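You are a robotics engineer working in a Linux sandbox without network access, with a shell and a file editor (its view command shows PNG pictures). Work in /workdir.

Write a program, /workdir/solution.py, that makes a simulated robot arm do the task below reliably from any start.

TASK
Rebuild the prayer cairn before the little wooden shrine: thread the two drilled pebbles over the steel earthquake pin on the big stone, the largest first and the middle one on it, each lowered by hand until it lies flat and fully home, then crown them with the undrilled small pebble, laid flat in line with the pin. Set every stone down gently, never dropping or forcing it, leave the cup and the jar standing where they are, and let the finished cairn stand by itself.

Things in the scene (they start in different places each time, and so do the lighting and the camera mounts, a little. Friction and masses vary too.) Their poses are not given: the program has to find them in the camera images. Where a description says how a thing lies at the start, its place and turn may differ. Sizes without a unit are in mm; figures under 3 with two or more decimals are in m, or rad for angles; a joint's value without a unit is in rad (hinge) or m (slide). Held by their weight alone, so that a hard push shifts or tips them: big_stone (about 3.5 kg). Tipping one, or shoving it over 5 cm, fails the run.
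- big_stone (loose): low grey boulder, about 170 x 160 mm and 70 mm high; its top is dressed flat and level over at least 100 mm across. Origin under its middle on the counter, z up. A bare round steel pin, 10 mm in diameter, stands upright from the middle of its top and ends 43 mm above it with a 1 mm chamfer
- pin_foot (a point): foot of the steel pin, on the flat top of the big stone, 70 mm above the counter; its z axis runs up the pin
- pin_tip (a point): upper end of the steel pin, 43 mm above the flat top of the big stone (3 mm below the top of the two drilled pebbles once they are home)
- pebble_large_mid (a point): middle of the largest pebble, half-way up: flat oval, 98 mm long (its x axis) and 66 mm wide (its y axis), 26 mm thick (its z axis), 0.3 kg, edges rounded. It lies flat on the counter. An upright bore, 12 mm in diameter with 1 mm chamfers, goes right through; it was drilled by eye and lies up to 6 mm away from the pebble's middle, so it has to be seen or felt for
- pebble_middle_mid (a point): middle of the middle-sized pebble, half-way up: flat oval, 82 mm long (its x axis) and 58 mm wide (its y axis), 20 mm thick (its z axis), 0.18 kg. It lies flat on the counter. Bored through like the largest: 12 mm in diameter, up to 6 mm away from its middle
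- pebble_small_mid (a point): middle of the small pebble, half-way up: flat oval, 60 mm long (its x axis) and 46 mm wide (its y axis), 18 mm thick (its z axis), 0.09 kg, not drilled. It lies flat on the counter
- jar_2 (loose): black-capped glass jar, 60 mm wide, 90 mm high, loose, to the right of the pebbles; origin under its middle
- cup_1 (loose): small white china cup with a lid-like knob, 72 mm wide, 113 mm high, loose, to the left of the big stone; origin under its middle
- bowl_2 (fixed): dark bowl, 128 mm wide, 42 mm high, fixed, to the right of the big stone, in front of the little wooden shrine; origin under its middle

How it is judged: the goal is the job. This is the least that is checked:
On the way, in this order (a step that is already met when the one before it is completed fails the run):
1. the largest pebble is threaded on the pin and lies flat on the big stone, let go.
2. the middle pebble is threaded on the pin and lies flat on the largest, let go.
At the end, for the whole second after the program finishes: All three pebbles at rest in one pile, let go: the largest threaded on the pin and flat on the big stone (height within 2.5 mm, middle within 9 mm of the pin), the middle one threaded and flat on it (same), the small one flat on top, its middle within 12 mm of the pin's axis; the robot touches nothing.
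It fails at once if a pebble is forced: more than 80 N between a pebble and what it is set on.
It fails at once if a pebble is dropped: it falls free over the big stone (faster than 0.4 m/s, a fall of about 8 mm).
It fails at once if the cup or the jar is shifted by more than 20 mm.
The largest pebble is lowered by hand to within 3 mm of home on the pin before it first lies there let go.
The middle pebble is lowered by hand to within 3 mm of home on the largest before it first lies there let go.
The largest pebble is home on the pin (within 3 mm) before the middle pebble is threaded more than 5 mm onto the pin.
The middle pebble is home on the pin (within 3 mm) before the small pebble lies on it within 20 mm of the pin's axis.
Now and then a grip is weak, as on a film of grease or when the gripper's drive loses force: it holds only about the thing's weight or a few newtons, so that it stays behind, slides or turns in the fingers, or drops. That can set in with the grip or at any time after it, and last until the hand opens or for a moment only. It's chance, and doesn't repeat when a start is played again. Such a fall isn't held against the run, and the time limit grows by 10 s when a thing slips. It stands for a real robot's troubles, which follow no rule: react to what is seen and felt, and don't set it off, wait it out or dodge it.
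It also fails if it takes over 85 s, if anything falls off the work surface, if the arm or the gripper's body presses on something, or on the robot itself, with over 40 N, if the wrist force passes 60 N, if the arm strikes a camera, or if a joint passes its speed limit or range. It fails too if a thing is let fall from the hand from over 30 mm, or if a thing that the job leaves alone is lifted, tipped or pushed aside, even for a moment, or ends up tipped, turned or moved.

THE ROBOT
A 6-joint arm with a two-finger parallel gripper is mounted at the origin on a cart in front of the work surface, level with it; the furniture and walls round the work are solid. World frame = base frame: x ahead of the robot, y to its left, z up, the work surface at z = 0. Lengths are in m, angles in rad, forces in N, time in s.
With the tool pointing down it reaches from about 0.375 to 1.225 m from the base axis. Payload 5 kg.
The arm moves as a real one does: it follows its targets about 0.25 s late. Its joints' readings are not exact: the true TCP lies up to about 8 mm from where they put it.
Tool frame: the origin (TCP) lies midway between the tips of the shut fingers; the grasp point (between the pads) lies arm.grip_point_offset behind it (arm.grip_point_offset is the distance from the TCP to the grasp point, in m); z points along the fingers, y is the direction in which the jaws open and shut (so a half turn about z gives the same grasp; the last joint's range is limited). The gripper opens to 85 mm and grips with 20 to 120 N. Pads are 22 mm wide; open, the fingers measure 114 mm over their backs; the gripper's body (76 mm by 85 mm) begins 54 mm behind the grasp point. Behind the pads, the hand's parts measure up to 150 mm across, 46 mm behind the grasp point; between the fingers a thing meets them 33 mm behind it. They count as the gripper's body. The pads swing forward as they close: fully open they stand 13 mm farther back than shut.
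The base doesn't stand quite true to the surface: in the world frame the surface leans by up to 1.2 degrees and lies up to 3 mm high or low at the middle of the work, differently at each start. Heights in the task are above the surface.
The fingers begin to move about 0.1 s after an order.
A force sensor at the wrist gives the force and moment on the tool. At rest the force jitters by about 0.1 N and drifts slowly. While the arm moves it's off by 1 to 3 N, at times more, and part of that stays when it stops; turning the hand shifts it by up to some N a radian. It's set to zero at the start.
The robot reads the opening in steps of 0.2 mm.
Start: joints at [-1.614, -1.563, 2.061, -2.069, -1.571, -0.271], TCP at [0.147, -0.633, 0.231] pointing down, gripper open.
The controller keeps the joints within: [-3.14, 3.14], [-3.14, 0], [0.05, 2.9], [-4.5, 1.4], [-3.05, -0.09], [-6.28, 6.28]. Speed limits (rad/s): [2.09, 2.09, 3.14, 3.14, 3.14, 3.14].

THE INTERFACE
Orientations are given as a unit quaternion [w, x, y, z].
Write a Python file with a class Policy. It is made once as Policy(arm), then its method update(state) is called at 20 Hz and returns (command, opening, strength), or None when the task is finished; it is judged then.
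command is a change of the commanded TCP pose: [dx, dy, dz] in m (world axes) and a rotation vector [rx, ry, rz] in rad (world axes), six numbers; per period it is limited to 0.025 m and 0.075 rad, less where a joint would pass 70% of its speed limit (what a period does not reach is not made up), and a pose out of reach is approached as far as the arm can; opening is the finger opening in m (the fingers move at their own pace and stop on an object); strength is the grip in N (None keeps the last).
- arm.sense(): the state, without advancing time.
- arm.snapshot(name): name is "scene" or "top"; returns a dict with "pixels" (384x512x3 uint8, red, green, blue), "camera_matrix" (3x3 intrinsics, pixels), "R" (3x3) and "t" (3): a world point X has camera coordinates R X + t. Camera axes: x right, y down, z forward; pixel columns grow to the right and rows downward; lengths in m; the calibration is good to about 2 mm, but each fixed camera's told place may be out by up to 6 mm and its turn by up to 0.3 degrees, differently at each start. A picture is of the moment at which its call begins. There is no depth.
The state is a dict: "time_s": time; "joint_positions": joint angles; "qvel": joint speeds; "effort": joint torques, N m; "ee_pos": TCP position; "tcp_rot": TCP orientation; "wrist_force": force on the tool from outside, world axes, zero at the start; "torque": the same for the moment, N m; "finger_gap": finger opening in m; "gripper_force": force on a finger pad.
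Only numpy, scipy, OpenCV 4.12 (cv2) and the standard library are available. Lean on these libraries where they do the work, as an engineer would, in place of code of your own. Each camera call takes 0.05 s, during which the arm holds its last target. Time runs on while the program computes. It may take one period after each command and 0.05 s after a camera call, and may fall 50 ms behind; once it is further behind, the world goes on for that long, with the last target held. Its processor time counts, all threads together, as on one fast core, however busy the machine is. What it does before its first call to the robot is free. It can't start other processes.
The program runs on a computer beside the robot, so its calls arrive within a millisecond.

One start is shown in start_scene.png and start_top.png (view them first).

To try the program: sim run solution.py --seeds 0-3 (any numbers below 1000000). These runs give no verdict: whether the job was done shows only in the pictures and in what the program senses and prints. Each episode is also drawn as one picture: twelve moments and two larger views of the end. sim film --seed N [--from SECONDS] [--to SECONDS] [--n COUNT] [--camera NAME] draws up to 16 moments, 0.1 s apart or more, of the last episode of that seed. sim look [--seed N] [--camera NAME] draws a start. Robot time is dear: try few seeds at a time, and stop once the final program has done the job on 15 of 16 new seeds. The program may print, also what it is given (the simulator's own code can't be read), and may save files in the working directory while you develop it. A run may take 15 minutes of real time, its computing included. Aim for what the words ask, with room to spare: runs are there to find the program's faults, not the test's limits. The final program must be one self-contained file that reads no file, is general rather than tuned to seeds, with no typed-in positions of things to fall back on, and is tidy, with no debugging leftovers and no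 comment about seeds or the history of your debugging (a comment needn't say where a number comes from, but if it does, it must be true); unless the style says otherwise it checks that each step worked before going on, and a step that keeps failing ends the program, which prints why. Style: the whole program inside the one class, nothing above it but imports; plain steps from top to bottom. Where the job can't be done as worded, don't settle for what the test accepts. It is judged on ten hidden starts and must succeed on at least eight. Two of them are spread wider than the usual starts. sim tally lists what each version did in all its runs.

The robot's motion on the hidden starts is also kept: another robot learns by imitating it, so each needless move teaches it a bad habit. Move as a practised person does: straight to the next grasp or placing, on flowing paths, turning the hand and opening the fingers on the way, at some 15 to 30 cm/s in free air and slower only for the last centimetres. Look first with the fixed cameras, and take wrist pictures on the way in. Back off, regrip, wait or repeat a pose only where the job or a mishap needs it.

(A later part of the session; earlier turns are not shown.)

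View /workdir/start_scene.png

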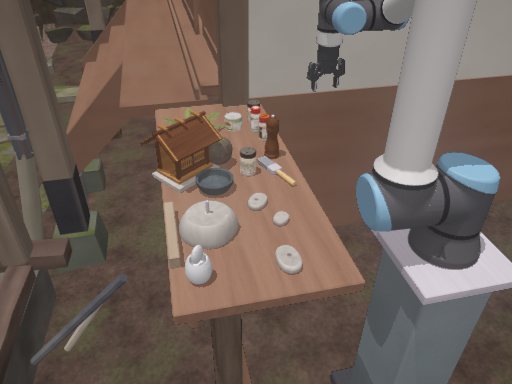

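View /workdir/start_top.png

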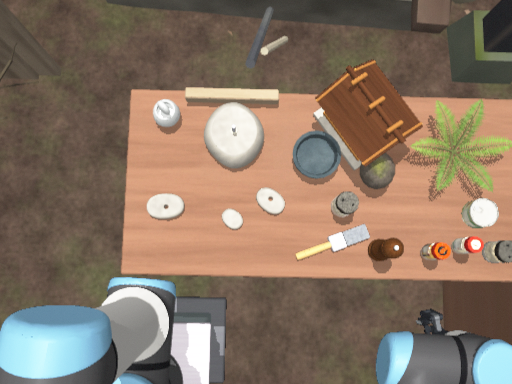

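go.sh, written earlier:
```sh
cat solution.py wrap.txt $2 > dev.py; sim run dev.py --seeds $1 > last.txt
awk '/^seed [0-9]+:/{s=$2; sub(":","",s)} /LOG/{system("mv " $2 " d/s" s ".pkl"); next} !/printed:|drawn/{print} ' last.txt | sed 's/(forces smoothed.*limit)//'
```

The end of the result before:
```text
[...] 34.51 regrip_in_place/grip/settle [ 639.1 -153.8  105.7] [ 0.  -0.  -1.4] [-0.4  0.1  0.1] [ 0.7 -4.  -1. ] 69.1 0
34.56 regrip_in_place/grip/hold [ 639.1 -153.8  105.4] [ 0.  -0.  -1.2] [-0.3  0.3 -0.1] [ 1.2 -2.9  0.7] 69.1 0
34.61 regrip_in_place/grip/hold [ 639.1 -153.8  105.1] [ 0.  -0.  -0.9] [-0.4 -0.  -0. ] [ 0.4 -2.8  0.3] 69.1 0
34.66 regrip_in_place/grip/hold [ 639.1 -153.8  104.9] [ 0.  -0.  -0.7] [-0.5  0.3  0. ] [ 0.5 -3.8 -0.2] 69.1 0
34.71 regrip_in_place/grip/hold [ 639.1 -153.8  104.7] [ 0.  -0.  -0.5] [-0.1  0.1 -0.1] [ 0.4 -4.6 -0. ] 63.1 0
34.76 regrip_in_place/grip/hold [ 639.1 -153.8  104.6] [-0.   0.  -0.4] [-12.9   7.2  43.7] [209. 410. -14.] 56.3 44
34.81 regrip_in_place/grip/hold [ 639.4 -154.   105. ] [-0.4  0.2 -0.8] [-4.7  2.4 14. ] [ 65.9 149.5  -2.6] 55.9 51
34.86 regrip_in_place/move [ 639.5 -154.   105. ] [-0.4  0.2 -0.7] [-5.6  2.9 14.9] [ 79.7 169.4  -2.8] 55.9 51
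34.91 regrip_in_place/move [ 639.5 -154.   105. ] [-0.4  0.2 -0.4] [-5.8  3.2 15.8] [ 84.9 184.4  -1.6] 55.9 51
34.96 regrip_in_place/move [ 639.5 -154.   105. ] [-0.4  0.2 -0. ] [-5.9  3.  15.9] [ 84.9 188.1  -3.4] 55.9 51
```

```bash
cd /workdir; python3 v7.py 12 38.6 39.9; sim film --seed 12 --from 39 --to 41 --n 4; python3 - <<'E'
from off import *
L,P,a,p,pb=start('s12')
for x in pb: print(x.name,x.mid*1e3,np.degrees(x.yaw))
print([np.degrees(yaw(l)).round() for l in L if 39<l['time_s']<40.3][::5])
cv2.imwrite('z.png',cv2.resize(a.c['top']['pixels'][60:300,100:400,::-1],None,fx=3,fy=3))
E
```

View /workdir/z.png

```text
38.61 pick/descend [ 461.3 -249.8   54.5] [ -0.1  -0.4 -31.5] [-0.1 -0.2 -1.2] [ 1.7 -2.6 -0.9] 57.2 13
38.66 pick/descend [ 461.4 -250.    48.1] [ -0.1  -0.2 -28.3] [-0.6 -0.1 -1.2] [ 1.  -6.1 -0. ] 57.2 13
38.71 pick/descend [ 461.3 -250.1   42.2] [ -0.1  -0.1 -25.3] [-0.  -0.2 -1.9] [-0.  -3.  -0.3] 57.2 13
38.76 pick/descend [ 461.3 -250.1   36.8] [ -0.1  -0.1 -22.5] [-0.5 -0.5 -1.3] [ 1.4 -5.7 -0.4] 57.2 13
38.81 pick/descend [ 461.3 -250.1   32. ] [ -0.   -0.1 -20. ] [ 0.  -0.7 -1.7] [ 2.6 -5.4 -0.1] 57.2 13
38.86 pick/grip/settle [ 461.2 -250.2   27.7] [ -0.   -0.  -17.6] [-0.9 -1.  -1.5] [ 3.9 -6.9 -1.9] 57.2 13
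38.91 pick/grip/settle [ 461.4 -250.3   24.1] [ -0.2   0.1 -15.5] [-3.   2.6 23.1] [101.4  68.2  -7.3] 57.2 15
38.96 pick/grip/settle [ 461.9 -250.9   21.3] [ -0.7   0.7 -13.7] [-2.   1.2 23.1] [58.7 47.1 -8. ] 57.2 15
39.01 pick/grip/settle [ 462.1 -251.2   18.6] [ -0.9   1.  -11.7] [-0.9  0.2 23.2] [34.  29.4 -7.7] 57.2 15
39.06 pick/grip/settle [ 462.3 -251.3   16.2] [-1.   1.1 -9.6] [-0.8 -0.2 23.4] [19.2 19.9 -8.8] 57.2 15
39.11 pick/grip/settle [ 462.3 -251.4   14.1] [-1.1  1.2 -7.5] [-0.6  0.1 24.2] [12.9 13.8 -8.5] 57.2 16
39.16 pick/grip/settle [ 462.3 -251.5   12.4] [-1.1  1.3 -5.7] [-0.6 -0.3 24.6] [ 9.3 12.5 -8.3] 57.2 16
39.21 pick/grip/settle [ 462.4 -251.5   11.1] [-1.2  1.3 -4.4] [-0.5 -0.4 25.2] [ 8.  12.1 -8.8] 57.2 16
39.26 pick/grip/settle [ 462.4 -251.5   10.1] [-1.2  1.3 -3.4] [-0.6 -0.5 25.8] [ 9.5 12.4 -9.3] 57.2 16
39.31 pick/grip/settle [ 462.4 -251.5    9.4] [-1.2  1.3 -2.8] [-0.5 -0.5 26. ] [ 9.1 16.  -9.9] 57.2 17
39.36 pick/grip/settle [ 462.4 -251.5    8.9] [-1.2  1.3 -2.3] [-0.7 -0.4 26.1] [ 9.9 18.3 -9.8] 57.2 17
39.41 pick/grip/settle [ 462.4 -251.6    8.6] [-1.2  1.4 -2. ] [-0.9 -0.3 26.2] [ 9.7 21.  -9. ] 57.2 17
39.46 pick/grip/settle [ 462.4 -251.6    8.4] [-1.2  1.4 -1.7] [-0.9  0.2 28.3] [19.2 25.1 -9.6] 57.2 17
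39.51 pick/grip/settle [ 462.4 -251.6    8.2] [-1.2  1.4 -1.6] [-1.3  0.  28.3] [13.6 33.3 -8.3] 57.2 17
39.56 pick/grip/settle [ 462.4 -251.6    8.2] [-1.2  1.4 -1.5] [-1.   0.6 27. ] [30.7 21.4 -8.1] 57.2 17
39.61 pick/grip/settle [ 462.4 -251.6    8.1] [-1.2  1.4 -1.4] [-1.1  0.5 27.1] [32.6 28.4 -8.4] 57.2 17
39.66 pick/grip/settle [ 462.4 -251.6    8.1] [-1.2  1.4 -1.4] [-1.5  0.1 28.2] [19.9 39.9 -7.9] 57.2 17
39.71 pick/grip/settle [ 462.4 -251.6    8. ] [-1.2  1.4 -1.4] [-1.   0.2 27.8] [21.2 25.6 -8.6] 57.2 17
39.76 pick/grip/settle [ 462.4 -251.6    8. ] [-1.2  1.4 -1.4] [-1.3  0.1 27.4] [15.2 31.4 -8.1] 57.2 17
39.81 pick/grip/settle [ 462.4 -251.6    8. ] [-1.2  1.4 -1.3] [-1.5  0.3 27.7] [17.8 37.6 -8.3] 57.2 17
39.86 pick/grip/settle [ 462.4 -251.6    8. ] [-1.2  1.4 -1.3] [-1.4  0.5 28. ] [20.6 38.8 -8.3] 57.2 17
picture: /workdir/pics/part_1_12.png
largest [ 408.7 -151.7   12.1] 131.3713890864013
middle [ 338.  -305.3    9.1] 151.60541371710204
small [ 455.4 -248.5    9.1] 130.0182902583405
[np.float64(-50.0), np.float64(-50.0), np.float64(-50.0), np.float64(-50.0), np.float64(-50.0), np.float64(-50.0)]
```

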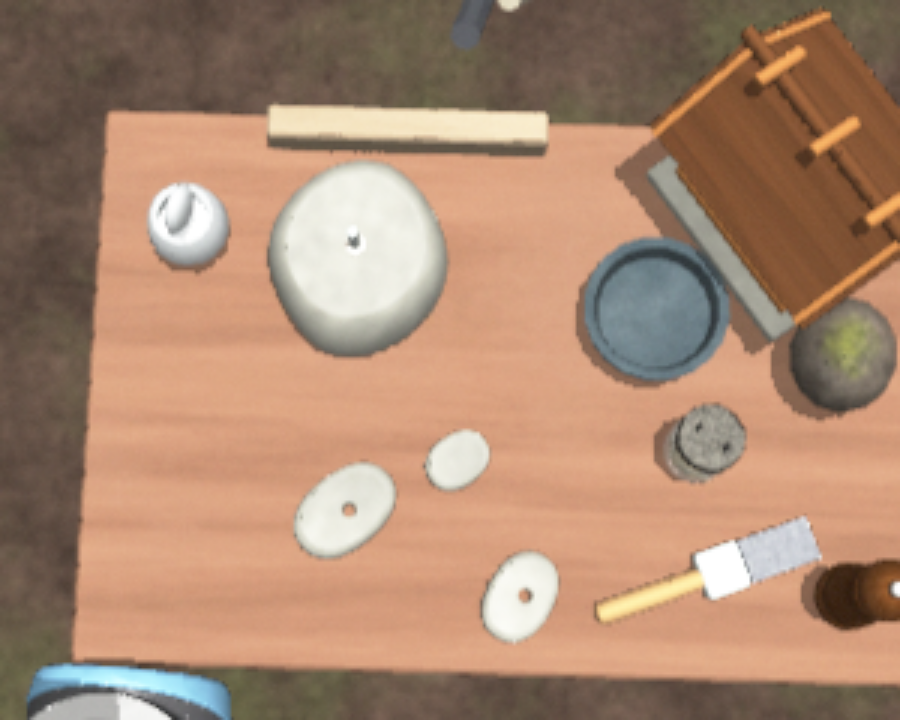

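```bash
cd /workdir; python3 - <<'E'
from ed import Ed
e=Ed('solution.py'); cut,rep=e.cut,e.rep
rep('''grips it."""
        self.opening = pebble.width + self.JAW_ROOM
''','''grips it."""
''')
rep('''            yield from self.travel(xy, yaw)
        yield from self.move([*xy, 0.10]''','''            yield from self.travel(xy, yaw)
        self.opening = pebble.width + self.JAW_ROOM
        yield from self.move([*xy, 0.10]''')
rep('''        yield from self.settle(0.0012)
        self.opening = 0.0
        yield from self.hold(0.3)
''','''        yield from self.settle(0.002)
        for room in (0.005, 0.002, 0.0, -0.001, -0.002, -0.003):  # gently, as the pads push down while they shut
            self.opening = pebble.width + room
            yield from self.step(self.aim)
        self.opening = 0.0
        yield from self.hold(0.15)
''')
rep('''        yield from self.hold(0.2)
        if lifted and self.state["finger_gap"] > 0.014:
''','''        if lifted and (yield from self.still_holding()):
''')
rep("    def put_back(",'''    def still_holding(self):
        """Whether the shutting fingers stop on something thicker than the pin."""
        gaps = [self.state["finger_gap"]]
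        while gaps[-1] > 0.014:
            if len(gaps) > 3 and gaps[-4] - gaps[-1] < 0.001:
                return True
            yield from self.step(self.aim)
            gaps.append(self.state["finger_gap"])
        return False

    def put_back(''')
rep("height + 0.035)], 0.15, yaw)","height + 0.03)], 0.15, yaw)")
rep("0.011, 4.0)","self.FEEL, 4.0)")
E
python3 - <<'E'
from off import *
L,P,a,p,pb=start('s13'); ims=[]
for tag,n,st,c in P:
    if tag!='FIT' and 42.5<st['time_s']<43.2:
        a.st=st;a.c[n]=c;v=p.picture(n);print(n,st['ee_pos'],p.find_cap(v)); ims.append(cv2.resize(c['pixels'][...,::-1],None,fx=1.8,fy=1.8))
cv2.imwrite('z.png',np.hstack(ims))
E
```

View /workdir/z.png

```text
top [ 0.4 -0.4  0.1] (None, array([ 0.4, -0.4,  0.5]))
scene [ 0.4 -0.4  0.1] (array([270.4,  44.3]), array([ 0.4, -0.4,  0.5]))
```

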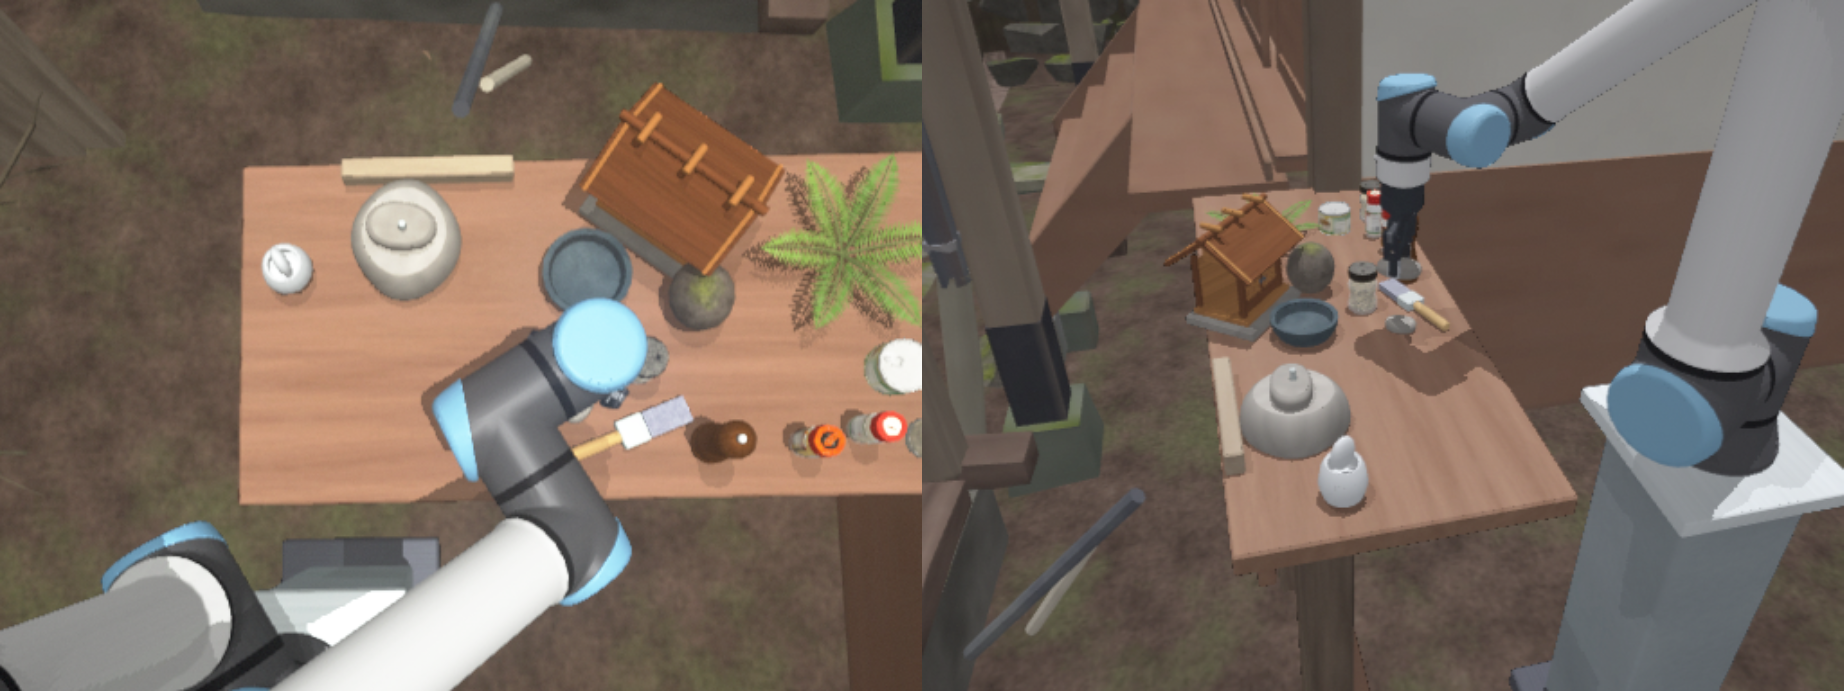

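```bash
cd /workdir; python3 - <<'E'
from ed import Ed
e=Ed('solution.py'); cut,rep=e.cut,e.rep
rep("def find_cap(self, view):","def find_cap(self, view, dimmest):")
rep("(blue > 90)","(blue > dimmest)")
cut("    def sight_hand","    def sight_pebble",'''    def sight_hand(self):
        """Updates the offset between cameras and readings as the hand moves on. Returns the scene view."""
        for _ in range(3):
            top = self.picture("top")
            top_pixel, top_point = self.find_cap(top, 170)  # brighter than the bluish bowl beneath it
            yield from self.step(self.aim)
            scene = self.picture("scene")
            scene_pixel, scene_point = self.find_cap(scene, 90)
            if top_pixel is not None and scene_pixel is not None:
                self.offset = self.triangulate(top, top_pixel, scene, scene_pixel, scene_point - top_point) - top_point
                break
        if not self.offset.any():
            raise self.GiveUp("the cameras do not show the wrist")
        return scene

''')
rep('''        print("The cairn is built.")''','''        if not self.seen_home(pebble):
            raise self.GiveUp("the small pebble is not to be seen on top of the cairn")
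        print("The cairn is built.")''')
e=Ed('wrap.txt'); e.rep("def find_cap(s, v):","def find_cap(s, v, d):"); e.rep("find_cap(v)","find_cap(v, d)")
E
python3 - <<'E'
from off import *
D=[]
for s in (0,1,2,3,4,5,6,7,9,10,12,13):
    L,P=load(f'd/s{s}.pkl'); a=Arm(P); p=Policy(a); o=[]
    for tag,n,st,c in P[2:]:
        if tag!='FIT' and n=='top' and 'sight_hand' in tag:
            a.st=st;a.c[n]=c;v=p.picture(n); A,B=p.find_cap(v,90),p.find_cap(v,170)
            o.append('%s'%((B[0]-A[0])*1.75) if A[0] is not None and B[0] is not None else 'X%s%s'%(A[0] is None,B[0] is None))
    b=a.c['top']['pixels']; x=P[0][3]['pixels'].astype(int); m=(x[...,2]-x[...,0]>.08*x[...,2]+14); m[220:]=0
    print(s,np.percentile(x[...,2][m],[50,99,100]),*o[:8])
E
```

```text
0 [136.5 148.4 150. ] [-0.9 -0.8] [-1.1 -1.3] [-1.9 -1.2] [-1.2 -1.2] [-0.4 -0.8] [-1.3 -1.1]
Traceback (most recent call last):
  File "<stdin>", line 10, in <module>
IndexError: index 0 is out of bounds for axis 0 with size 0
```

```bash
cd /workdir; python3 - <<'E'
from ed import Ed
e=Ed('solution.py'); cut,rep=e.cut,e.rep
rep('''        mask = ((blue - red > 0.08 * blue + 14) & (blue > dimmest)).astype(np.uint8)
''','''        bluish = ((blue - red > 0.08 * blue + 14) & (blue > 90)).astype(np.uint8)
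        mask = bluish & cv2.dilate(bluish * (blue > dimmest), cv2.getStructuringElement(cv2.MORPH_ELLIPSE, (7, 7)))
''')
E
python3 - <<'E'
from off import *
import glob,pickle
for s in (0,1,2,3,4,5,6,7,9,10,12,13):
    L,P=load(f'd/s{s}.pkl'); a=Arm(P); p=Policy(a); o=[]
    for tag,n,st,c in P[2:]:
        if tag!='FIT' and n=='top' and 'sight_hand' in tag:
            a.st=st;a.c[n]=c;v=p.picture(n); A,B=p.find_cap(v,90),p.find_cap(v,175)
            o.append('%s'%((B[0]-A[0])*1.75) if A[0] is not None and B[0] is not None else 'X%s%s'%(A[0] is None,B[0] is None))
    print(s,*o[:8])
o=[]
for f in glob.glob('d/g*'):
    x=pickle.load(open(f,'rb'))['top']['pixels'].astype(int); m=(x[...,2]-x[...,0]>.08*x[...,2]+14); m[220:]=0; m[:100]=0; m[:,370:]=0
    if m.any(): o.append(np.percentile(x[...,2][m],99).round())
print(sorted(map(int,o)))
E
```

```text
0 [-0.5 -0.3] [-1.  -0.8] [-1.4 -0.6] [-1.  -0.8] [-0.1 -0.2] [-0.9 -0.8]
1 [-2.2 -0.5] [-1.2 -1.6] [-0.2 -0.7] [-1.1 -1.6] [ 0.5 -0.3]
2 [-0.1 -0.2] [-1.5 -1.2] [-1.  -0.8] [-1.5 -1.2] [-2.7 -1.1] [-1.7 -1.2]
3 [0.  0.1] [-0.6 -0.5] [-0.4 -0.3] [-0.6 -0.5] [-1.  -0.4] [-0.8 -0.6]
4 [-1.  -0.5] [-1.2 -1. ] [-1.  -0.6] [-1.2 -1. ] [-1.  -0.5] [-1.2 -1. ] [0.7 0.5] [-1.2 -1. ]
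5 [-0.6 -0.8] [-1.3 -1. ] [-1.7 -0.8] [-1.3 -0.9] [-0.4 -0.7] [-1.3 -1.1]
6 [-1.3 -0.9] [-1.1 -1.4] [-0.3 -0.6] [-1.2 -1.4] [-2.4 -1.1] [-1.3 -1.4]
7 [ 0.  -0.2] [-1.3 -1.1] [-0.8 -0.9] [-1.3 -1.1] [-2.1 -0.8] [-1.4 -1. ]
9 [-2.  -0.8] [-1.1 -1.6] [-0.2 -0.8] [-1.  -1.6] [ 0.2 -0.6] [-1.  -1.6]
10 [0. 0.] [-0.1 -0.2] [-0. -0.] [-0.1 -0.1] [-0.3 -0.1] [-0.2 -0.2]
12 [-0.6 -0.5] [-0.8 -0.8] [-1.2 -1.2] [ 0.  -0.2] [-1.3 -1.3] [-0.6 -0.9] [-0.6 -0.8] [-0.5 -0.8]
13 [-1.5 -0.3] [-1.3 -1. ] [-1.2 -0.1] [-1.3 -0.9] [-0.1 -0.3] [-1.4 -1.1] XTrueFalse [-0.  -0.1]
[135, 136, 137, 138, 142, 143, 143, 146, 147, 148, 148, 148, 149, 150, 150, 151, 157, 157, 159, 160, 160, 163, 164, 167]
```

```bash
cd /workdir; python3 - <<'E'
from ed import Ed
e=Ed('solution.py'); cut,rep=e.cut,e.rep
rep("def find_cap(self, view, dimmest):","def find_cap(self, view):")
cut("        bluish = ((blue","    def sight_hand",'''        best_shift, best_misfit = None, 0.12
        for dimmest in (90, 175):  # the higher level parts the cap from the bluish bowl beneath it
            mask = ((blue - red > 0.08 * blue + 14) & (blue > dimmest)).astype(np.uint8)
            for contour in cv2.findContours(mask, cv2.RETR_EXTERNAL, cv2.CHAIN_APPROX_SIMPLE)[0]:
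                misfit = abs(cv2.contourArea(cv2.convexHull(contour)) / 9 / area - 1)
                if misfit < best_misfit:
                    shift = (self.centroid(contour) - 1) / 3 - 45 + np.round(expected) - expected
                    if np.linalg.norm(shift) < 16:
                        best_shift, best_misfit = shift, misfit
        point = tcp + self.CAP_RINGS[1][1] * axis
        return None if best_shift is None else self.project(view, point) + best_shift, point

''')
rep("self.find_cap(top, 170)  # brighter than the bluish bowl beneath it","self.find_cap(top)")
rep("self.find_cap(scene, 90)","self.find_cap(scene)")
e=Ed('wrap.txt'); e.rep("def find_cap(s, v, d):","def find_cap(s, v):"); e.rep("find_cap(v, d)","find_cap(v)")
E
python3 - <<'E'
from off import *
import re
src=open('solution.py').read().replace("        point = tcp + self.CAP","        print('%.3f'%best_misfit,end=' ')\n        point = tcp + self.CAP").replace("shift, misfit\n","shift, misfit; print('*' if dimmest>90 else '',end='')\n"); g={}; exec(src,g)
for s in (0,1,2,3,5,6,7,9,10,13):
    L,P=load(f'd/s{s}.pkl'); a=Arm(P); p=g['Policy'](a)
    for tag,n,st,c in P[2:]:
        if tag!='FIT' and 'sight_hand' in tag: a.st=st;a.c[n]=c;p.find_cap(p.picture(n))
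    print()
E
bash go.sh 14 f1.txt;  python3 pk.py 14
```

```text
*0.016 0.021 0.013 0.009 0.009 0.021 0.013 0.009 *0.013 0.017 0.014 0.016 
0.011 0.012 0.007 0.002 0.006 0.020 0.005 0.002 0.010 0.086 
0.017 0.010 0.008 0.023 0.030 0.029 0.007 0.028 0.002 0.013 0.009 0.029 
*0.017 0.051 0.016 0.043 0.023 0.042 0.015 0.046 0.013 0.049 0.015 0.033 
0.008 0.030 0.009 0.017 0.019 0.027 0.010 0.011 0.005 0.040 0.008 0.014 
0.031 0.042 0.023 0.034 0.025 0.038 0.027 0.031 0.019 0.035 0.028 0.040 
0.013 0.043 0.008 0.013 0.002 0.037 0.009 0.009 0.005 0.046 0.007 0.012 
0.014 0.035 0.000 0.033 0.003 0.059 0.004 0.032 0.018 0.016 0.001 0.025 
0.022 0.022 0.004 0.000 0.012 0.020 0.008 0.011 0.006 0.012 0.008 0.011 
0.034 0.048 0.023 0.024 *0.037 0.042 0.024 0.030 *0.019 0.059 0.025 0.037 *0.012 0.032 *0.007 0.039 *0.008 0.019 *0.009 0.039 
seed 14: ran (52.26 s, 0.11 s of it while the program computed)
  peaks : {'wrist_N': 26.17, 'joint_speed': 0.32}
    0.0 shift [4.9 1.8 0. ] plane [14.9 -2.3 -8.1] pin [ 643.6 -201.3  115.2] [-0.7  0.5  0. ]
    7.1 picked largest herr -1.5 gap 64.2 hold [ 2.6 -3.9  3. ]
    7.1 FAULT
    The largest pebble: it slipped from the fingers.
    7.9 RECOVER [ 375.1 -288.8   88.1] 57.0
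    10.8 -> loose
    14.2 picked largest herr -1.5 gap 64.2 hold [ 2.7 -3.9  3. ]
    16.7   corr [-0.2  2.1  0. ] hold z 3.0 c 0.63 yaws -0.938 -1.672 q -1.029 -0.565
    18.4   corr [ 0.2  1.  -0. ] hold z 4.3 c 0.63 yaws -0.938 -1.672 q -1.029 -0.561
    19.4   corr [-0.2 -1.   0. ] hold z 3.6 c 0.63 yaws -0.938 -1.672 q -1.029 -0.562
    23.9   home err 1.0 complied [0.  3.5] seen True [-2.1  1.5] 0.41
    27.4 picked middle herr -1.5 gap 55.9 hold [-2.3  1.9  0.7]
    29.4   corr [ 0. -0. -0.] hold z 0.7 c 0.56 yaws -1.457 -1.672 q -0.836 -0.575
    32.3 FAULT
    The middle pebble: it slipped from the fingers.
    32.8 RECOVER [ 647.7 -207.7  106.8] 62.0
    33.4 -> in place
    35.9   home err 1.0 complied [ 0. -0.] seen True [-0.8  2.2] 0.48
    39.5 picked small herr -1.5 gap 43.1 hold [ 0.   0.  -2.3]
    39.7 FAULT
    The small pebble: it slipped from the fingers.
    40.3 RECOVER [541.  -27.2  90. ] 36.7
    42.4 -> loose
    46.1 picked small herr -1.5 gap 43.1 hold [ 0.   0.  -2.3]
    48.2   corr [-0.5  0.1 -0. ] hold z -2.3 c 0.48 yaws -1.320 -1.672 q -0.383 -0.561
    49.9   home err -0.7 complied [0. 0.] seen True [0.8 1.8] 0.40
    The cairn is built.
1 run
14 pick/move@6.1:17 carry/travel/move@7.1:12 pick/grip/hold@14.1:24 carry/travel/move@14.2:26 thread/descend@18.4:11 set_down/descend@23.8:12 let_go/hold@23.9:10 pick/grip/hold@27.4:15 carry/travel/move@27.5:16 recover/still_holding@33.0:26 regrip_in_place/move@34.5:24 set_down/descend@35.8:19 let_go/hold@35.9:18 pick/grip/hold@39.5:14 carry/travel/move@39.6:18 pick/grip/hold@46.0:14 carry/travel/move@46.1:17 set_down/descend@49.9:13 let_go/hold@49.9:11
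```

```bash
cd /workdir; python3 v11.py 14 12 13; python3 v7.py 14 17.9 20.8 2
```

View /workdir/z.png

```text
17.91 thread/descend [ 653.9 -205.3  119.6] [ 0.2 -0.2 -1.7] [-0.6  0.2 -3.5] [ 1.  -4.3  1. ] 64.0 56
18.01 thread/descend [ 653.9 -205.3  118.9] [ 0.2 -0.2 -1.7] [-0.3  0.1 -3.6] [ 1.6 -4.2  0.8] 64.0 56
18.11 thread/descend [ 653.9 -205.3  118.2] [ 0.2 -0.2 -1.7] [ 0.1  0.2 -3.4] [ 6.3 -1.2 -0.2] 64.0 56
18.21 thread/descend [ 653.9 -205.3  117.6] [ 0.2 -0.2 -1.8] [-1.3  2.3  0.4] [67.  36.2 -1.5] 64.0 56
18.31 thread/descend [ 654.  -205.2  117. ] [ 0.1 -0.2  2. ] [-3.2  5.2  5.4] [154.   93.4  -4.6] 64.0 57
18.41 thread/move [ 654.1 -205.1  116.6] [ 0.  -0.3  0.5] [-3.   6.6  6.6] [195.5  94.7  -5.5] 64.0 57
18.51 thread/move [ 654.  -205.   116.9] [ 0.1 -0.6  1. ] [-1.8  5.9  2.4] [165.7  52.4  -4.3] 64.0 56
18.61 thread/hold [ 653.9 -205.   117. ] [ 0.1 -0.9  1.5] [-1.1  5.2  0.5] [153.1  34.5  -4.2] 64.0 56
18.71 thread/hold [ 653.8 -205.1  117.3] [ 0.1 -1.2  1.7] [-1.   4.1 -1.2] [121.3  31.   -4.1] 64.0 56
18.81 thread/descend [ 653.8 -205.4  117.7] [ 0.2 -1.   1.1] [-0.7  2.5 -2.3] [65.3 18.8 -1. ] 64.0 56
18.91 thread/descend [ 653.8 -205.8  118.2] [ 0.2 -0.6  0.2] [-0.   0.9 -3.1] [19.1  1.6 -0.6] 64.0 56
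19.01 thread/descend [ 653.8 -206.1  118.4] [ 0.2 -0.3 -0.6] [-0.1  0.3 -2.9] [ 7.2 -4.3 -0.4] 64.0 56
19.11 thread/descend [ 653.8 -206.2  118.3] [ 0.1 -0.2 -1.2] [-0.1  0.4 -2.1] [15.7  0.4 -0.1] 64.0 56
19.21 thread/descend [ 653.9 -206.3  118. ] [ 0.1 -0.1 -1.6] [-0.8  1.   1. ] [33.6 24.7 -1.1] 64.0 56
19.31 thread/descend [ 654.  -206.4  117.7] [-0.1 -0.   2. ] [-2.   2.   6.4] [57.2 59.3 -0.1] 64.0 57
19.41 thread/move [ 654.2 -206.5  117.6] [-0.3  0.1  0.3] [-2.1  2.6  8.8] [73.1 67.7  0.4] 64.0 57
19.51 thread/move [ 654.2 -206.5  117.9] [-0.2  0.3  0.7] [-0.2  1.5  3.6] [37.9 11.5  0.2] 64.0 56
19.61 thread/move [ 654.1 -206.4  118. ] [-0.1  1.5  1.2] [0.4 1.  1.2] [ 23.  -11.1  -0.4] 64.0 56
19.71 thread/hold [ 654.  -206.1  118.3] [0.1 2.7 1.5] [ 0.4 -0.2 -1.7] [-9.  -9.3  1.3] 64.0 56
19.81 thread/hold [ 653.8 -205.4  118.5] [0.3 3.1 1.2] [-0.1  0.1 -3.9] [ 0.2 -4.   0.1] 64.0 56
19.91 thread/descend [ 653.8 -204.3  118.9] [0.3 2.3 0.6] [ 0.2  0.1 -3.5] [ 1.1 -4.7  1.1] 64.0 56
20.01 thread/descend [ 653.8 -203.2  119.2] [ 0.3  1.2 -0. ] [-0.2  0.1 -3.7] [ 2.  -4.2 -0.6] 64.0 56
20.11 thread/descend [ 653.9 -202.5  119.2] [ 0.2  0.5 -0.7] [-0.3  0.3 -3.5] [ 2.8 -3.7  1.4] 64.0 56
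20.21 thread/descend [ 653.9 -202.1  119. ] [ 0.2  0.2 -1.2] [-0.2  0.2 -3.6] [ 1.5 -4.3  0.1] 64.0 56
20.31 thread/descend [ 653.9 -202.   118.6] [ 0.2 -0.  -1.5] [-0.2  0.1 -3.7] [ 2.6 -5.3  0.5] 64.0 56
20.41 thread/descend [ 653.9 -201.9  118. ] [ 0.2 -0.1 -1.6] [-0.2  0.1 -3.7] [ 1.3 -5.1  0.5] 64.0 56
20.51 thread/descend [ 653.9 -201.9  117.4] [ 0.2 -0.1 -1.7] [-0.2  0.  -3.6] [ 1.7 -5.1  0.1] 64.0 56
20.61 thread/descend [ 653.9 -201.8  116.7] [ 0.2 -0.1 -1.7] [-0.   0.1 -3.5] [ 1.3 -4.6  0.3] 64.0 56
20.71 thread/descend [ 653.9 -201.8  116. ] [ 0.2 -0.1 -1.7] [ 0.2  0.4 -3.5] [ 1.4 -4.5  1.1] 64.0 56
```

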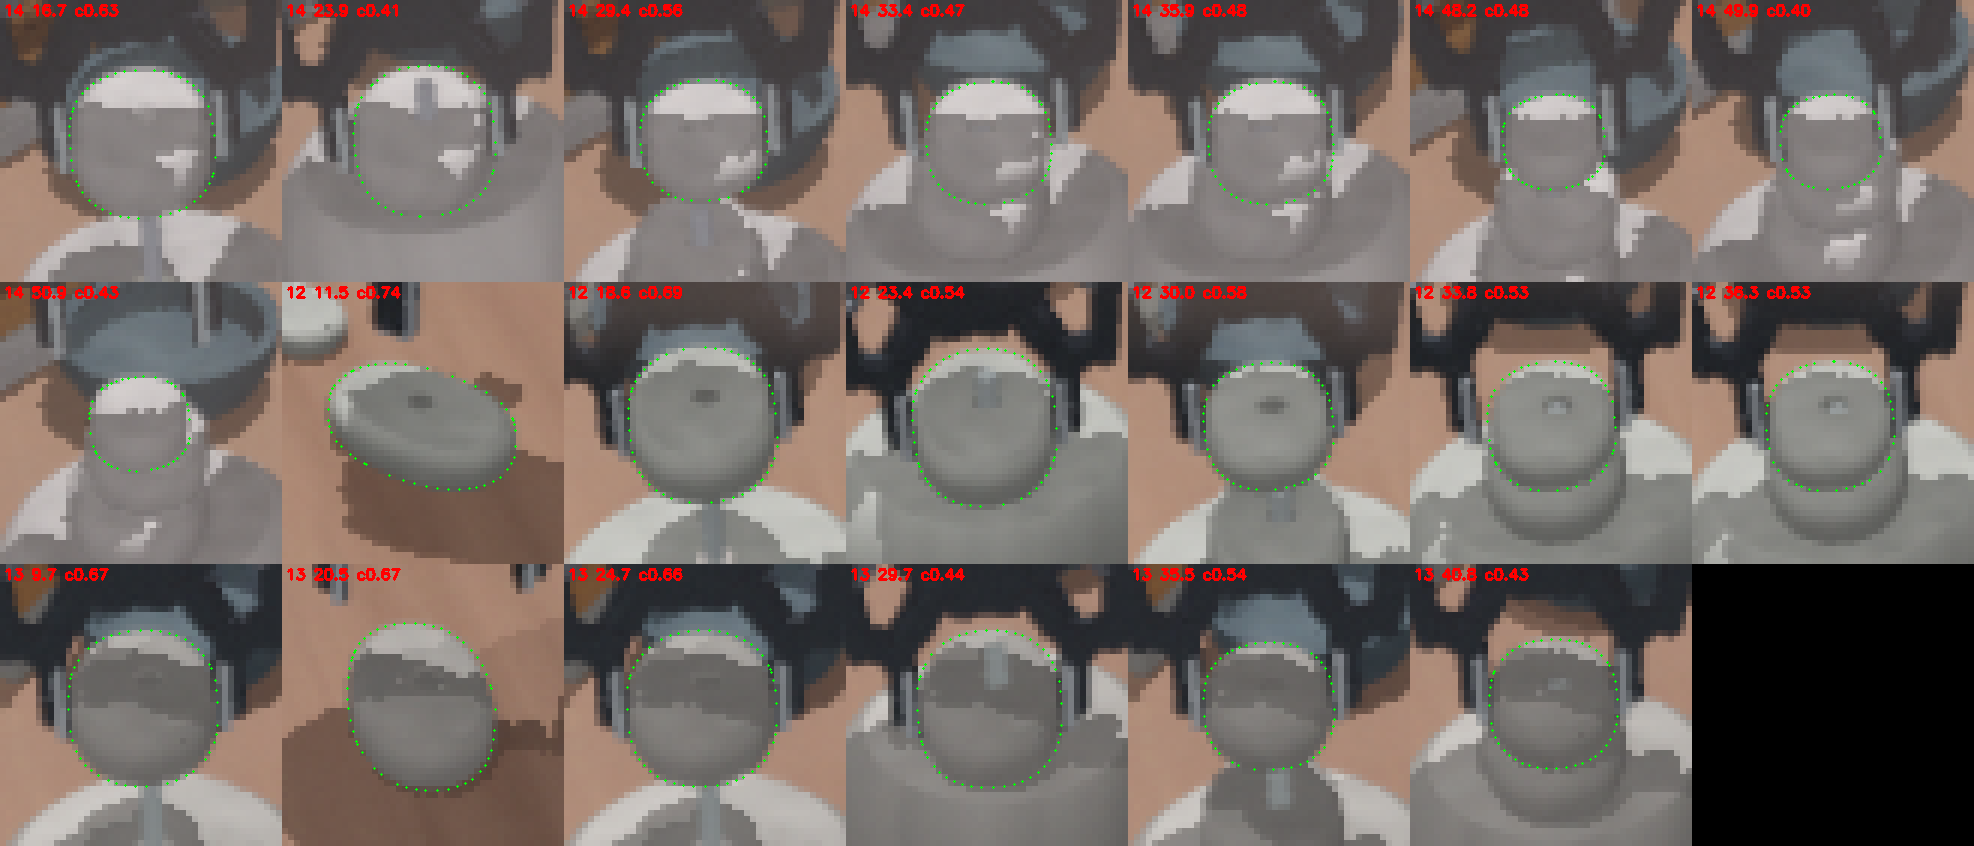

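```bash
cd /workdir; python3 - <<'E'
from ed import Ed
e=Ed('solution.py'); cut,rep=e.cut,e.rep
rep("for dimmest in (90, 175):  # the higher level parts the cap from the bluish bowl beneath it","for dimmest, penalty in ((90, 0.0), (175, 0.04)):  # the second parts the cap from the bluish bowl")
rep("misfit = abs(cv2.contourArea(cv2.convexHull(contour)) / 9 / area - 1)","misfit = abs(cv2.contourArea(cv2.convexHull(contour)) / 9 / area - 1) + penalty")
rep("None, 0.12","None, 0.13")
rep("pebble.grasp_pose[2] + 0.04\n","pebble.grasp_pose[2] + 0.06\n")
rep("self.contact_height = self.tcp[2]","self.contact_height, self.contact_force = self.tcp[2], force")
rep("2.5e-5 * (force[:2] - np.clip(force[:2], -1.5, 1.5))","4e-5 * (force[:2] - np.clip(force[:2], -1.3, 1.3))")
cut("        for probe in ((0, 0)","    def set_down",'''        probes = cycle([(0, 0), (0, 0.0035), (0, -0.0035), (0.0035, 0), (-0.0035, 0)])
        for _ in range(8):
            entered = self.pose_for(pebble, self.pin_tip)[2] - 0.008
            if not (yield from self.descend(entered, self.FEEL, 7.0, comply=True)):
                break
            # Even a flat contact pulls the hand towards the base; what is left over comes from a chamfer.
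            outward = self.heading(self.state["joint_positions"][0]).apply([1.0, 0.0, 0.0])
            slope = (self.contact_force / self.contact_force[2] + 0.3 * outward)[:2]
            if np.linalg.norm(slope) > 0.25:
                yield from self.move(self.aim[:3] + np.r_[0.0018 * slope / np.linalg.norm(slope), 0.0005], 0.03)
            else:
                # Resting on the tip gives the pebble's true height, and with it the depth in the picture.
                pebble.hold[2] = self.pin_tip[2] - self.offset[2] - self.contact_height
                self.sight_pebble(pebble)
                yield from self.move(self.aim[:3] + 0.002 * self.UP, 0.03)
                yield from self.move(self.pose_for(pebble, self.pin_tip) + np.r_[next(probes), 0.002], 0.03)
            yield from self.hold(0.2)
        else:
            raise self.Mishap("its bore did not find the pin")
        yield from self.descend(self.pose_for(pebble, pebble.seat)[2] + 0.008, self.SLOW, 7.0, comply=True)

''')
rep("from types import","from itertools import cycle\nfrom types import")
E
cat >> wrap.txt <<'E'
    def descend(s, *a, **k):
        r = yield from super().descend(*a, **k)
        if r and 'thread' in s._w: s._p('  contact', s.contact_force, 'dz %.1f' % ((s.contact_height - s._xy[2]) * 1e3))
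        return r
E
bash go.sh 15-22; python3 pk.py 15 16 17 18 19 20 21 22 | sed 's/[a-z_\/]*@//g'; python3 gf.py 15 16 17 18 19 20 21 22; python3 reg.py last.txt
```

```text
seed 15: ran (34.78 s, 0.17 s of it while the program computed)
  peaks : {'wrist_N': 18.25, 'joint_speed': 0.24}
    0.0 shift [-1.4  7.8  0. ] plane [ 3.7 26.1  3.3] pin [ 641.  -168.7  114.1] [-1.1  0.7  0. ]
    8.0 picked largest herr -4.2 gap 64.0 hold [-2.2  2.9  5.7]
    10.1   corr [-1.   0.2  0. ] hold z 5.7 c 0.67 yaws -1.646 -1.666 q -0.805 -0.528
    14.9   home err 2.1 complied [0.1 0.4] seen True [-0.4 -2.6] 0.55
    18.4 picked middle herr -4.2 gap 55.9 hold [-2.5  2.9  2.2]
    20.4   corr [-1.3 -1.6 -0. ] hold z 2.2 c 0.59 yaws -1.680 -1.666 q -0.319 -0.520
    24.4   home err 0.2 complied [-0. -0.] seen True [0. 0.] 0.54
    28.2 picked small herr -4.2 gap 43.1 hold [ 0.   0.  -0.2]
    30.5   corr [-1.5 -3.4 -0. ] hold z -0.2 c 0.61 yaws -1.635 -1.666 q -0.961 -0.531
    32.4   home err -1.4 complied [-0.  0.] seen True [0.8 1.7] 0.57
    The cairn is built.
seed 16: ran (37.68 s, 0.18 s of it while the program computed)
  peaks : {'wrist_N': 28.04, 'joint_speed': 0.45}
    0.0 shift [ 5.3 18.1  0. ] plane [ 2.4  4.6 -0.1] pin [ 637.6 -207.2  113.6] [-1.6  1.2  0. ]
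    7.9 picked largest herr -1.9 gap 64.2 hold [ 3.2 -2.9  3.4]
    10.1   corr [0. 0. 0.] hold z 3.4 c 0.69 yaws -0.583 -1.682 q -0.572 -0.559
    17.8   home err 3.6 complied [-1.7  0.5] seen True [ 0. -0.] 0.63
    21.5 picked middle herr -1.9 gap 55.9 hold [ 2.4 -2.8  1.5]
    23.6   corr [-0.3 -1.9 -0. ] hold z 1.5 c 0.58 yaws -0.865 -1.682 q -0.871 -0.564
    27.6   home err 0.1 complied [0. 0.] seen True [1.2 0.6] 0.49
    31.4 picked small herr -1.9 gap 43.3 hold [ 0.   0.  -0.9]
    33.8   corr [ 0.5 -0.1  0. ] hold z -0.9 c 0.44 yaws -2.636 -1.682 q -0.946 -0.570
    35.3   home err 0.9 complied [0. 0.] seen True [ 0.9 -1.2] 0.43
    The cairn is built.
seed 17: ran (34.13 s, 0.18 s of it while the program computed)
  peaks : {'wrist_N': 26.05, 'joint_speed': 0.27}
    0.0 shift [10.1 -3.6  0. ] plane [ 1.9 13.7  2. ] pin [ 641.3 -225.1  113.1] [-0.3  0.2  0. ]
    6.7 picked largest herr 1.2 gap 64.2 hold [ 3.1 -3.   0.3]
    8.8   corr [ 1.6 -0.4  0. ] hold z 0.3 c 0.60 yaws -1.627 -1.675 q -0.909 -0.590
    13.7   home err 0.3 complied [ 0.3 -0.1] seen True [0.3 1.9] 0.56
    17.7 picked middle herr 1.2 gap 55.9 hold [ 3.1 -2.6 -1.9]
    20.1   corr [ 1.5 -1.4  0. ] hold z -1.9 c 0.49 yaws -2.437 -1.675 q -0.426 -0.581
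    24.1   home err 0.1 complied [ 0.4 -2. ] seen True [0.7 0.8] 0.54
    27.9 picked small herr 1.2 gap 43.1 hold [ 0.   0.  -4.3]
    30.2   corr [ 1.1 -0.3 -0. ] hold z -4.3 c 0.39 yaws -2.359 -1.675 q -0.962 -0.596
    31.7   home err 0.7 complied [0. 0.] seen True [0.7 0.8] 0.44
    The cairn is built.
seed 18: ran (34.88 s, 0.17 s of it while the program computed)
  peaks : {'wrist_N': 31.23, 'joint_speed': 0.24}
    0.0 shift [-0.4  3.   0. ] plane [20.6  9.  -7.5] pin [ 634.7 -174.4  117.1] [-0.9  0.7  0. ]
    7.3 picked largest herr -1.7 gap 64.0 hold [-3.2  2.4  3.2]
    9.4   corr [-0.7 -0.8  0. ] hold z 3.2 c 0.52 yaws -1.350 -1.685 q -0.903 -0.551
    14.5   home err 0.0 complied [-0.5  0. ] seen True [0.2 0.9] 0.40
    18.2 picked middle herr -1.7 gap 55.9 hold [-3.   2.3  1.2]
    20.4   corr [ 0.5 -0.2  0. ] hold z 1.2 c 0.37 yaws -1.507 -1.685 q -0.712 -0.546
    24.2   home err 0.7 complied [-0.1  0.8] seen True [0.2 0.9] 0.34
    28.2 picked small herr -1.7 gap 43.1 hold [ 0.   0.  -1.6]
    30.8   corr [ 0.2  0.9 -0. ] hold z -1.6 c 0.29 yaws -1.683 -1.685 q -1.113 -0.548
    32.5   home err -0.3 complied [-0.  0.] seen True [ 1.1 -0.3] 0.28
    The cairn is built.
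seed 19: ran (36.42 s, 0.12 s of it while the program computed)
  peaks : {'wrist_N': 19.07, 'joint_speed': 0.46}
    0.0 shift [-5.4 -8.6  0. ] plane [ 7.7  9.2 -1.8] pin [ 638.1 -154.4  114.7] [-0.1  0.   0. ]
    7.8 picked largest herr -0.6 gap 64.2 hold [ 2.9 -3.3  2.1]
    9.9   corr [ 1.4 -1.2  0. ] hold z 2.1 c 0.61 yaws -2.648 -1.693 q -0.486 -0.500
    14.8   home err 0.7 complied [-0.  0.] seen False [-0.5 -6.1] 0.41
    18.8 picked middle herr -0.6 gap 55.9 hold [-2.8  2.1 -0.4]
    21.3   corr [ 1.1 -3.1  0. ] hold z -0.4 c 0.54 yaws -0.495 -1.693 q -1.026 -0.528
    23.3   contact [-2.   1.4  8.4] dz -2.4
    23.3   corr [0.7 3.6 0. ] hold z 2.1 c 0.54 yaws -0.495 -1.693 q -1.026 -0.510
    26.7   home err 0.8 complied [-0. -0.] seen True [-0.2  1.9] 0.40
    30.3 picked small herr -0.6 gap 43.1 hold [ 0.   0.  -1.5]
    32.5   corr [1.7 0.5 0. ] hold z -1.5 c 0.40 yaws -2.148 -1.693 q -0.906 -0.520
    34.1   home err -0.0 complied [0. 0.] seen True [0.7 0.7] 0.39
    The cairn is built.
seed 20: ran (34.02 s, 0.12 s of it while the program computed)
  peaks : {'wrist_N': 20.9, 'joint_speed': 0.49}
    0.0 shift [-2.3  0.8  0. ] plane [ 21.9 -15.5 -14.8] pin [ 629.  -205.2  115.5] [ 0.6 -0.4  0. ]
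    5.8 picked largest herr 3.5 gap 64.2 hold [ 2.6 -3.  -2. ]
    8.3   corr [-0.7 -0.8  0. ] hold z -2.0 c 0.64 yaws -0.328 -1.675 q -1.085 -0.570
    13.5   home err -0.9 complied [-0.1 -0.4] seen True [-0.7 -0.8] 0.41
    17.4 picked middle herr 3.5 gap 55.9 hold [ 1.7 -3.3 -3.3]
    19.8   corr [-0.9  1.3 -0. ] hold z -3.3 c 0.62 yaws -0.644 -1.675 q -1.003 -0.571
    23.8   home err 0.1 complied [-0.  1.] seen True [ 0.4 -1.1] 0.44
    27.7 picked small herr 3.5 gap 43.1 hold [ 0.   0.  -5.7]
    30.1   corr [-0.3  1.2  0. ] hold z -5.7 c 0.63 yaws -0.158 -1.675 q -0.517 -0.566
    31.7   home err 0.4 complied [-0.  0.] seen True [-0.2 -1. ] 0.43
    The cairn is built.
seed 21: ran (33.49 s, 0.14 s of it while the program computed)
  peaks : {'wrist_N': 23.29, 'joint_speed': 0.46}
    0.0 shift [-4.7 -7.9  0. ] plane [-14.4  -2.4   7.3] pin [ 653.  -181.3  111.1] [-0.7  0.5  0. ]
    6.6 picked largest herr 1.5 gap 64.2 hold [-3.2  2.8  0. ]
    8.8   corr [ 1.5  2.7 -0. ] hold z 0.0 c 0.78 yaws -0.701 -1.687 q -0.873 -0.545
    13.8   home err 0.8 complied [-0.  0.] seen True [-0.1 -0.9] 0.58
    17.6 picked middle herr 1.5 gap 55.9 hold [ 3.5 -2.8 -2.5]
    19.8   corr [ 1.5 -1.3  0. ] hold z -2.5 c 0.72 yaws -1.488 -1.687 q -0.643 -0.529
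    23.7   home err 0.6 complied [ 0.  -0.6] seen True [ 0.4 -1. ] 0.62
    27.3 picked small herr 1.5 gap 43.1 hold [ 0.   0.  -5.2]
    29.5   corr [ 0.9 -1.2  0. ] hold z -5.2 c 0.64 yaws -0.982 -1.687 q -0.285 -0.531
    31.1   home err -0.4 complied [-0. -0.] seen True [ 0.5 -0.1] 0.60
    The cairn is built.
seed 22: ran (38.81 s, 0.16 s of it while the program computed)
  peaks : {'wrist_N': 21.86, 'joint_speed': 0.21}
    0.0 shift [-4.8 12.3  0. ] plane [-11.9   4.2   6.8] pin [ 634.2 -224.8  111.4] [-0.8  0.5  0. ]
    7.3 picked largest herr -1.9 gap 64.2 hold [ 2.5 -3.2  3.4]
    The largest pebble: it slipped from the fingers.
    7.8 RECOVER [ 481.1 -320.8   25.4] 57.0
    8.8 -> loose
    10.9 picked largest herr -1.9 gap 64.2 hold [ 2.5 -3.2  3.4]
    13.1   corr [ 0.9  3.  -0. ] hold z 3.4 c 0.48 yaws -1.526 -1.677 q -0.894 -0.590
    18.0   home err 0.4 complied [0.5 0.7] seen True [0.7 0.9] 0.52
    21.9 picked middle herr -1.9 gap 55.9 hold [-3.1  3.   1.2]
    24.2   corr [ 1.  3. -0.] hold z 1.2 c 0.39 yaws -1.036 -1.677 q -0.370 -0.596
    25.8   contact [2.  4.3 8.6] dz 0.5
    28.7   home err 2.1 complied [1.6 2. ] seen True [ 1.1 -0.2] 0.45
    32.4 picked small herr -1.9 gap 43.1 hold [ 0.   0.  -2.6]
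    34.8   corr [-0.2 -2.   0. ] hold z -2.6 c 0.29 yaws -2.220 -1.677 q -0.955 -0.598
    36.4   home err -0.2 complied [-0.  0.] seen True [0.8 1.9] 0.37
    The cairn is built.
8 run
15 7.1:19 8.0:11 14.8:15 14.9:12 18.4:17 18.5:19 24.3:16 24.4:13 28.1:10 28.2:13 32.3:15 32.4:12
16 6.9:18 7.9:13 16.8:16 18.0:15 21.5:19 21.6:20 27.6:16 27.6:13 31.4:25 31.4:29 35.3:14 35.3:12
17 5.7:15 6.7:9 13.7:14 13.7:10 17.7:25 17.8:26 24.0:15 24.1:13 27.8:19 27.9:23 31.7:15 31.7:11
18 6.3:19 7.3:13 14.4:18 14.5:15 18.2:30 18.3:32 24.2:22 24.2:20 28.2:20 28.2:25 32.4:22 32.5:18
19 7.7:17 7.8:14 14.7:14 14.8:12 18.8:17 18.9:18 23.2:10 26.7:13 26.7:13 30.3:15 30.4:18 34.0:14 34.1:11
20 5.8:17 5.8:15 13.4:18 13.5:16 17.4:18 17.5:20 23.7:15 23.8:15 27.7:18 27.8:21 31.6:15 31.7:15
21 5.6:20 6.6:9 13.7:14 13.8:11 17.5:21 17.6:24 23.6:15 23.7:12 27.2:12 27.3:15 31.1:13 31.1:11
22 6.3:24 10.9:18 11.0:19 18.0:13 18.0:10 21.8:18 21.9:20 25.7:11 28.7:17 28.7:16 32.4:16 32.5:21 36.4:17 36.4:13
16 61 ['14.8:8/65.6', '15.1:6/65.6', '15.5:7/65.6', '15.8:7/65.6', '16.2:7/65.6', '16.5:7/65.6', '16.9:8/65.6', '17.2:8/65.6', '17.6:8/65.6']
22 6 ['7.5:19/65.1', '7.5:12/65.3', '7.6:12/65.3', '7.6:11/65.3', '7.7:6/65.3', '7.7:4/63.1']
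[-0.60737336  0.2017271   0.24430223] [0.99962009 1.63208193] [0.99330222 1.67065668]
```

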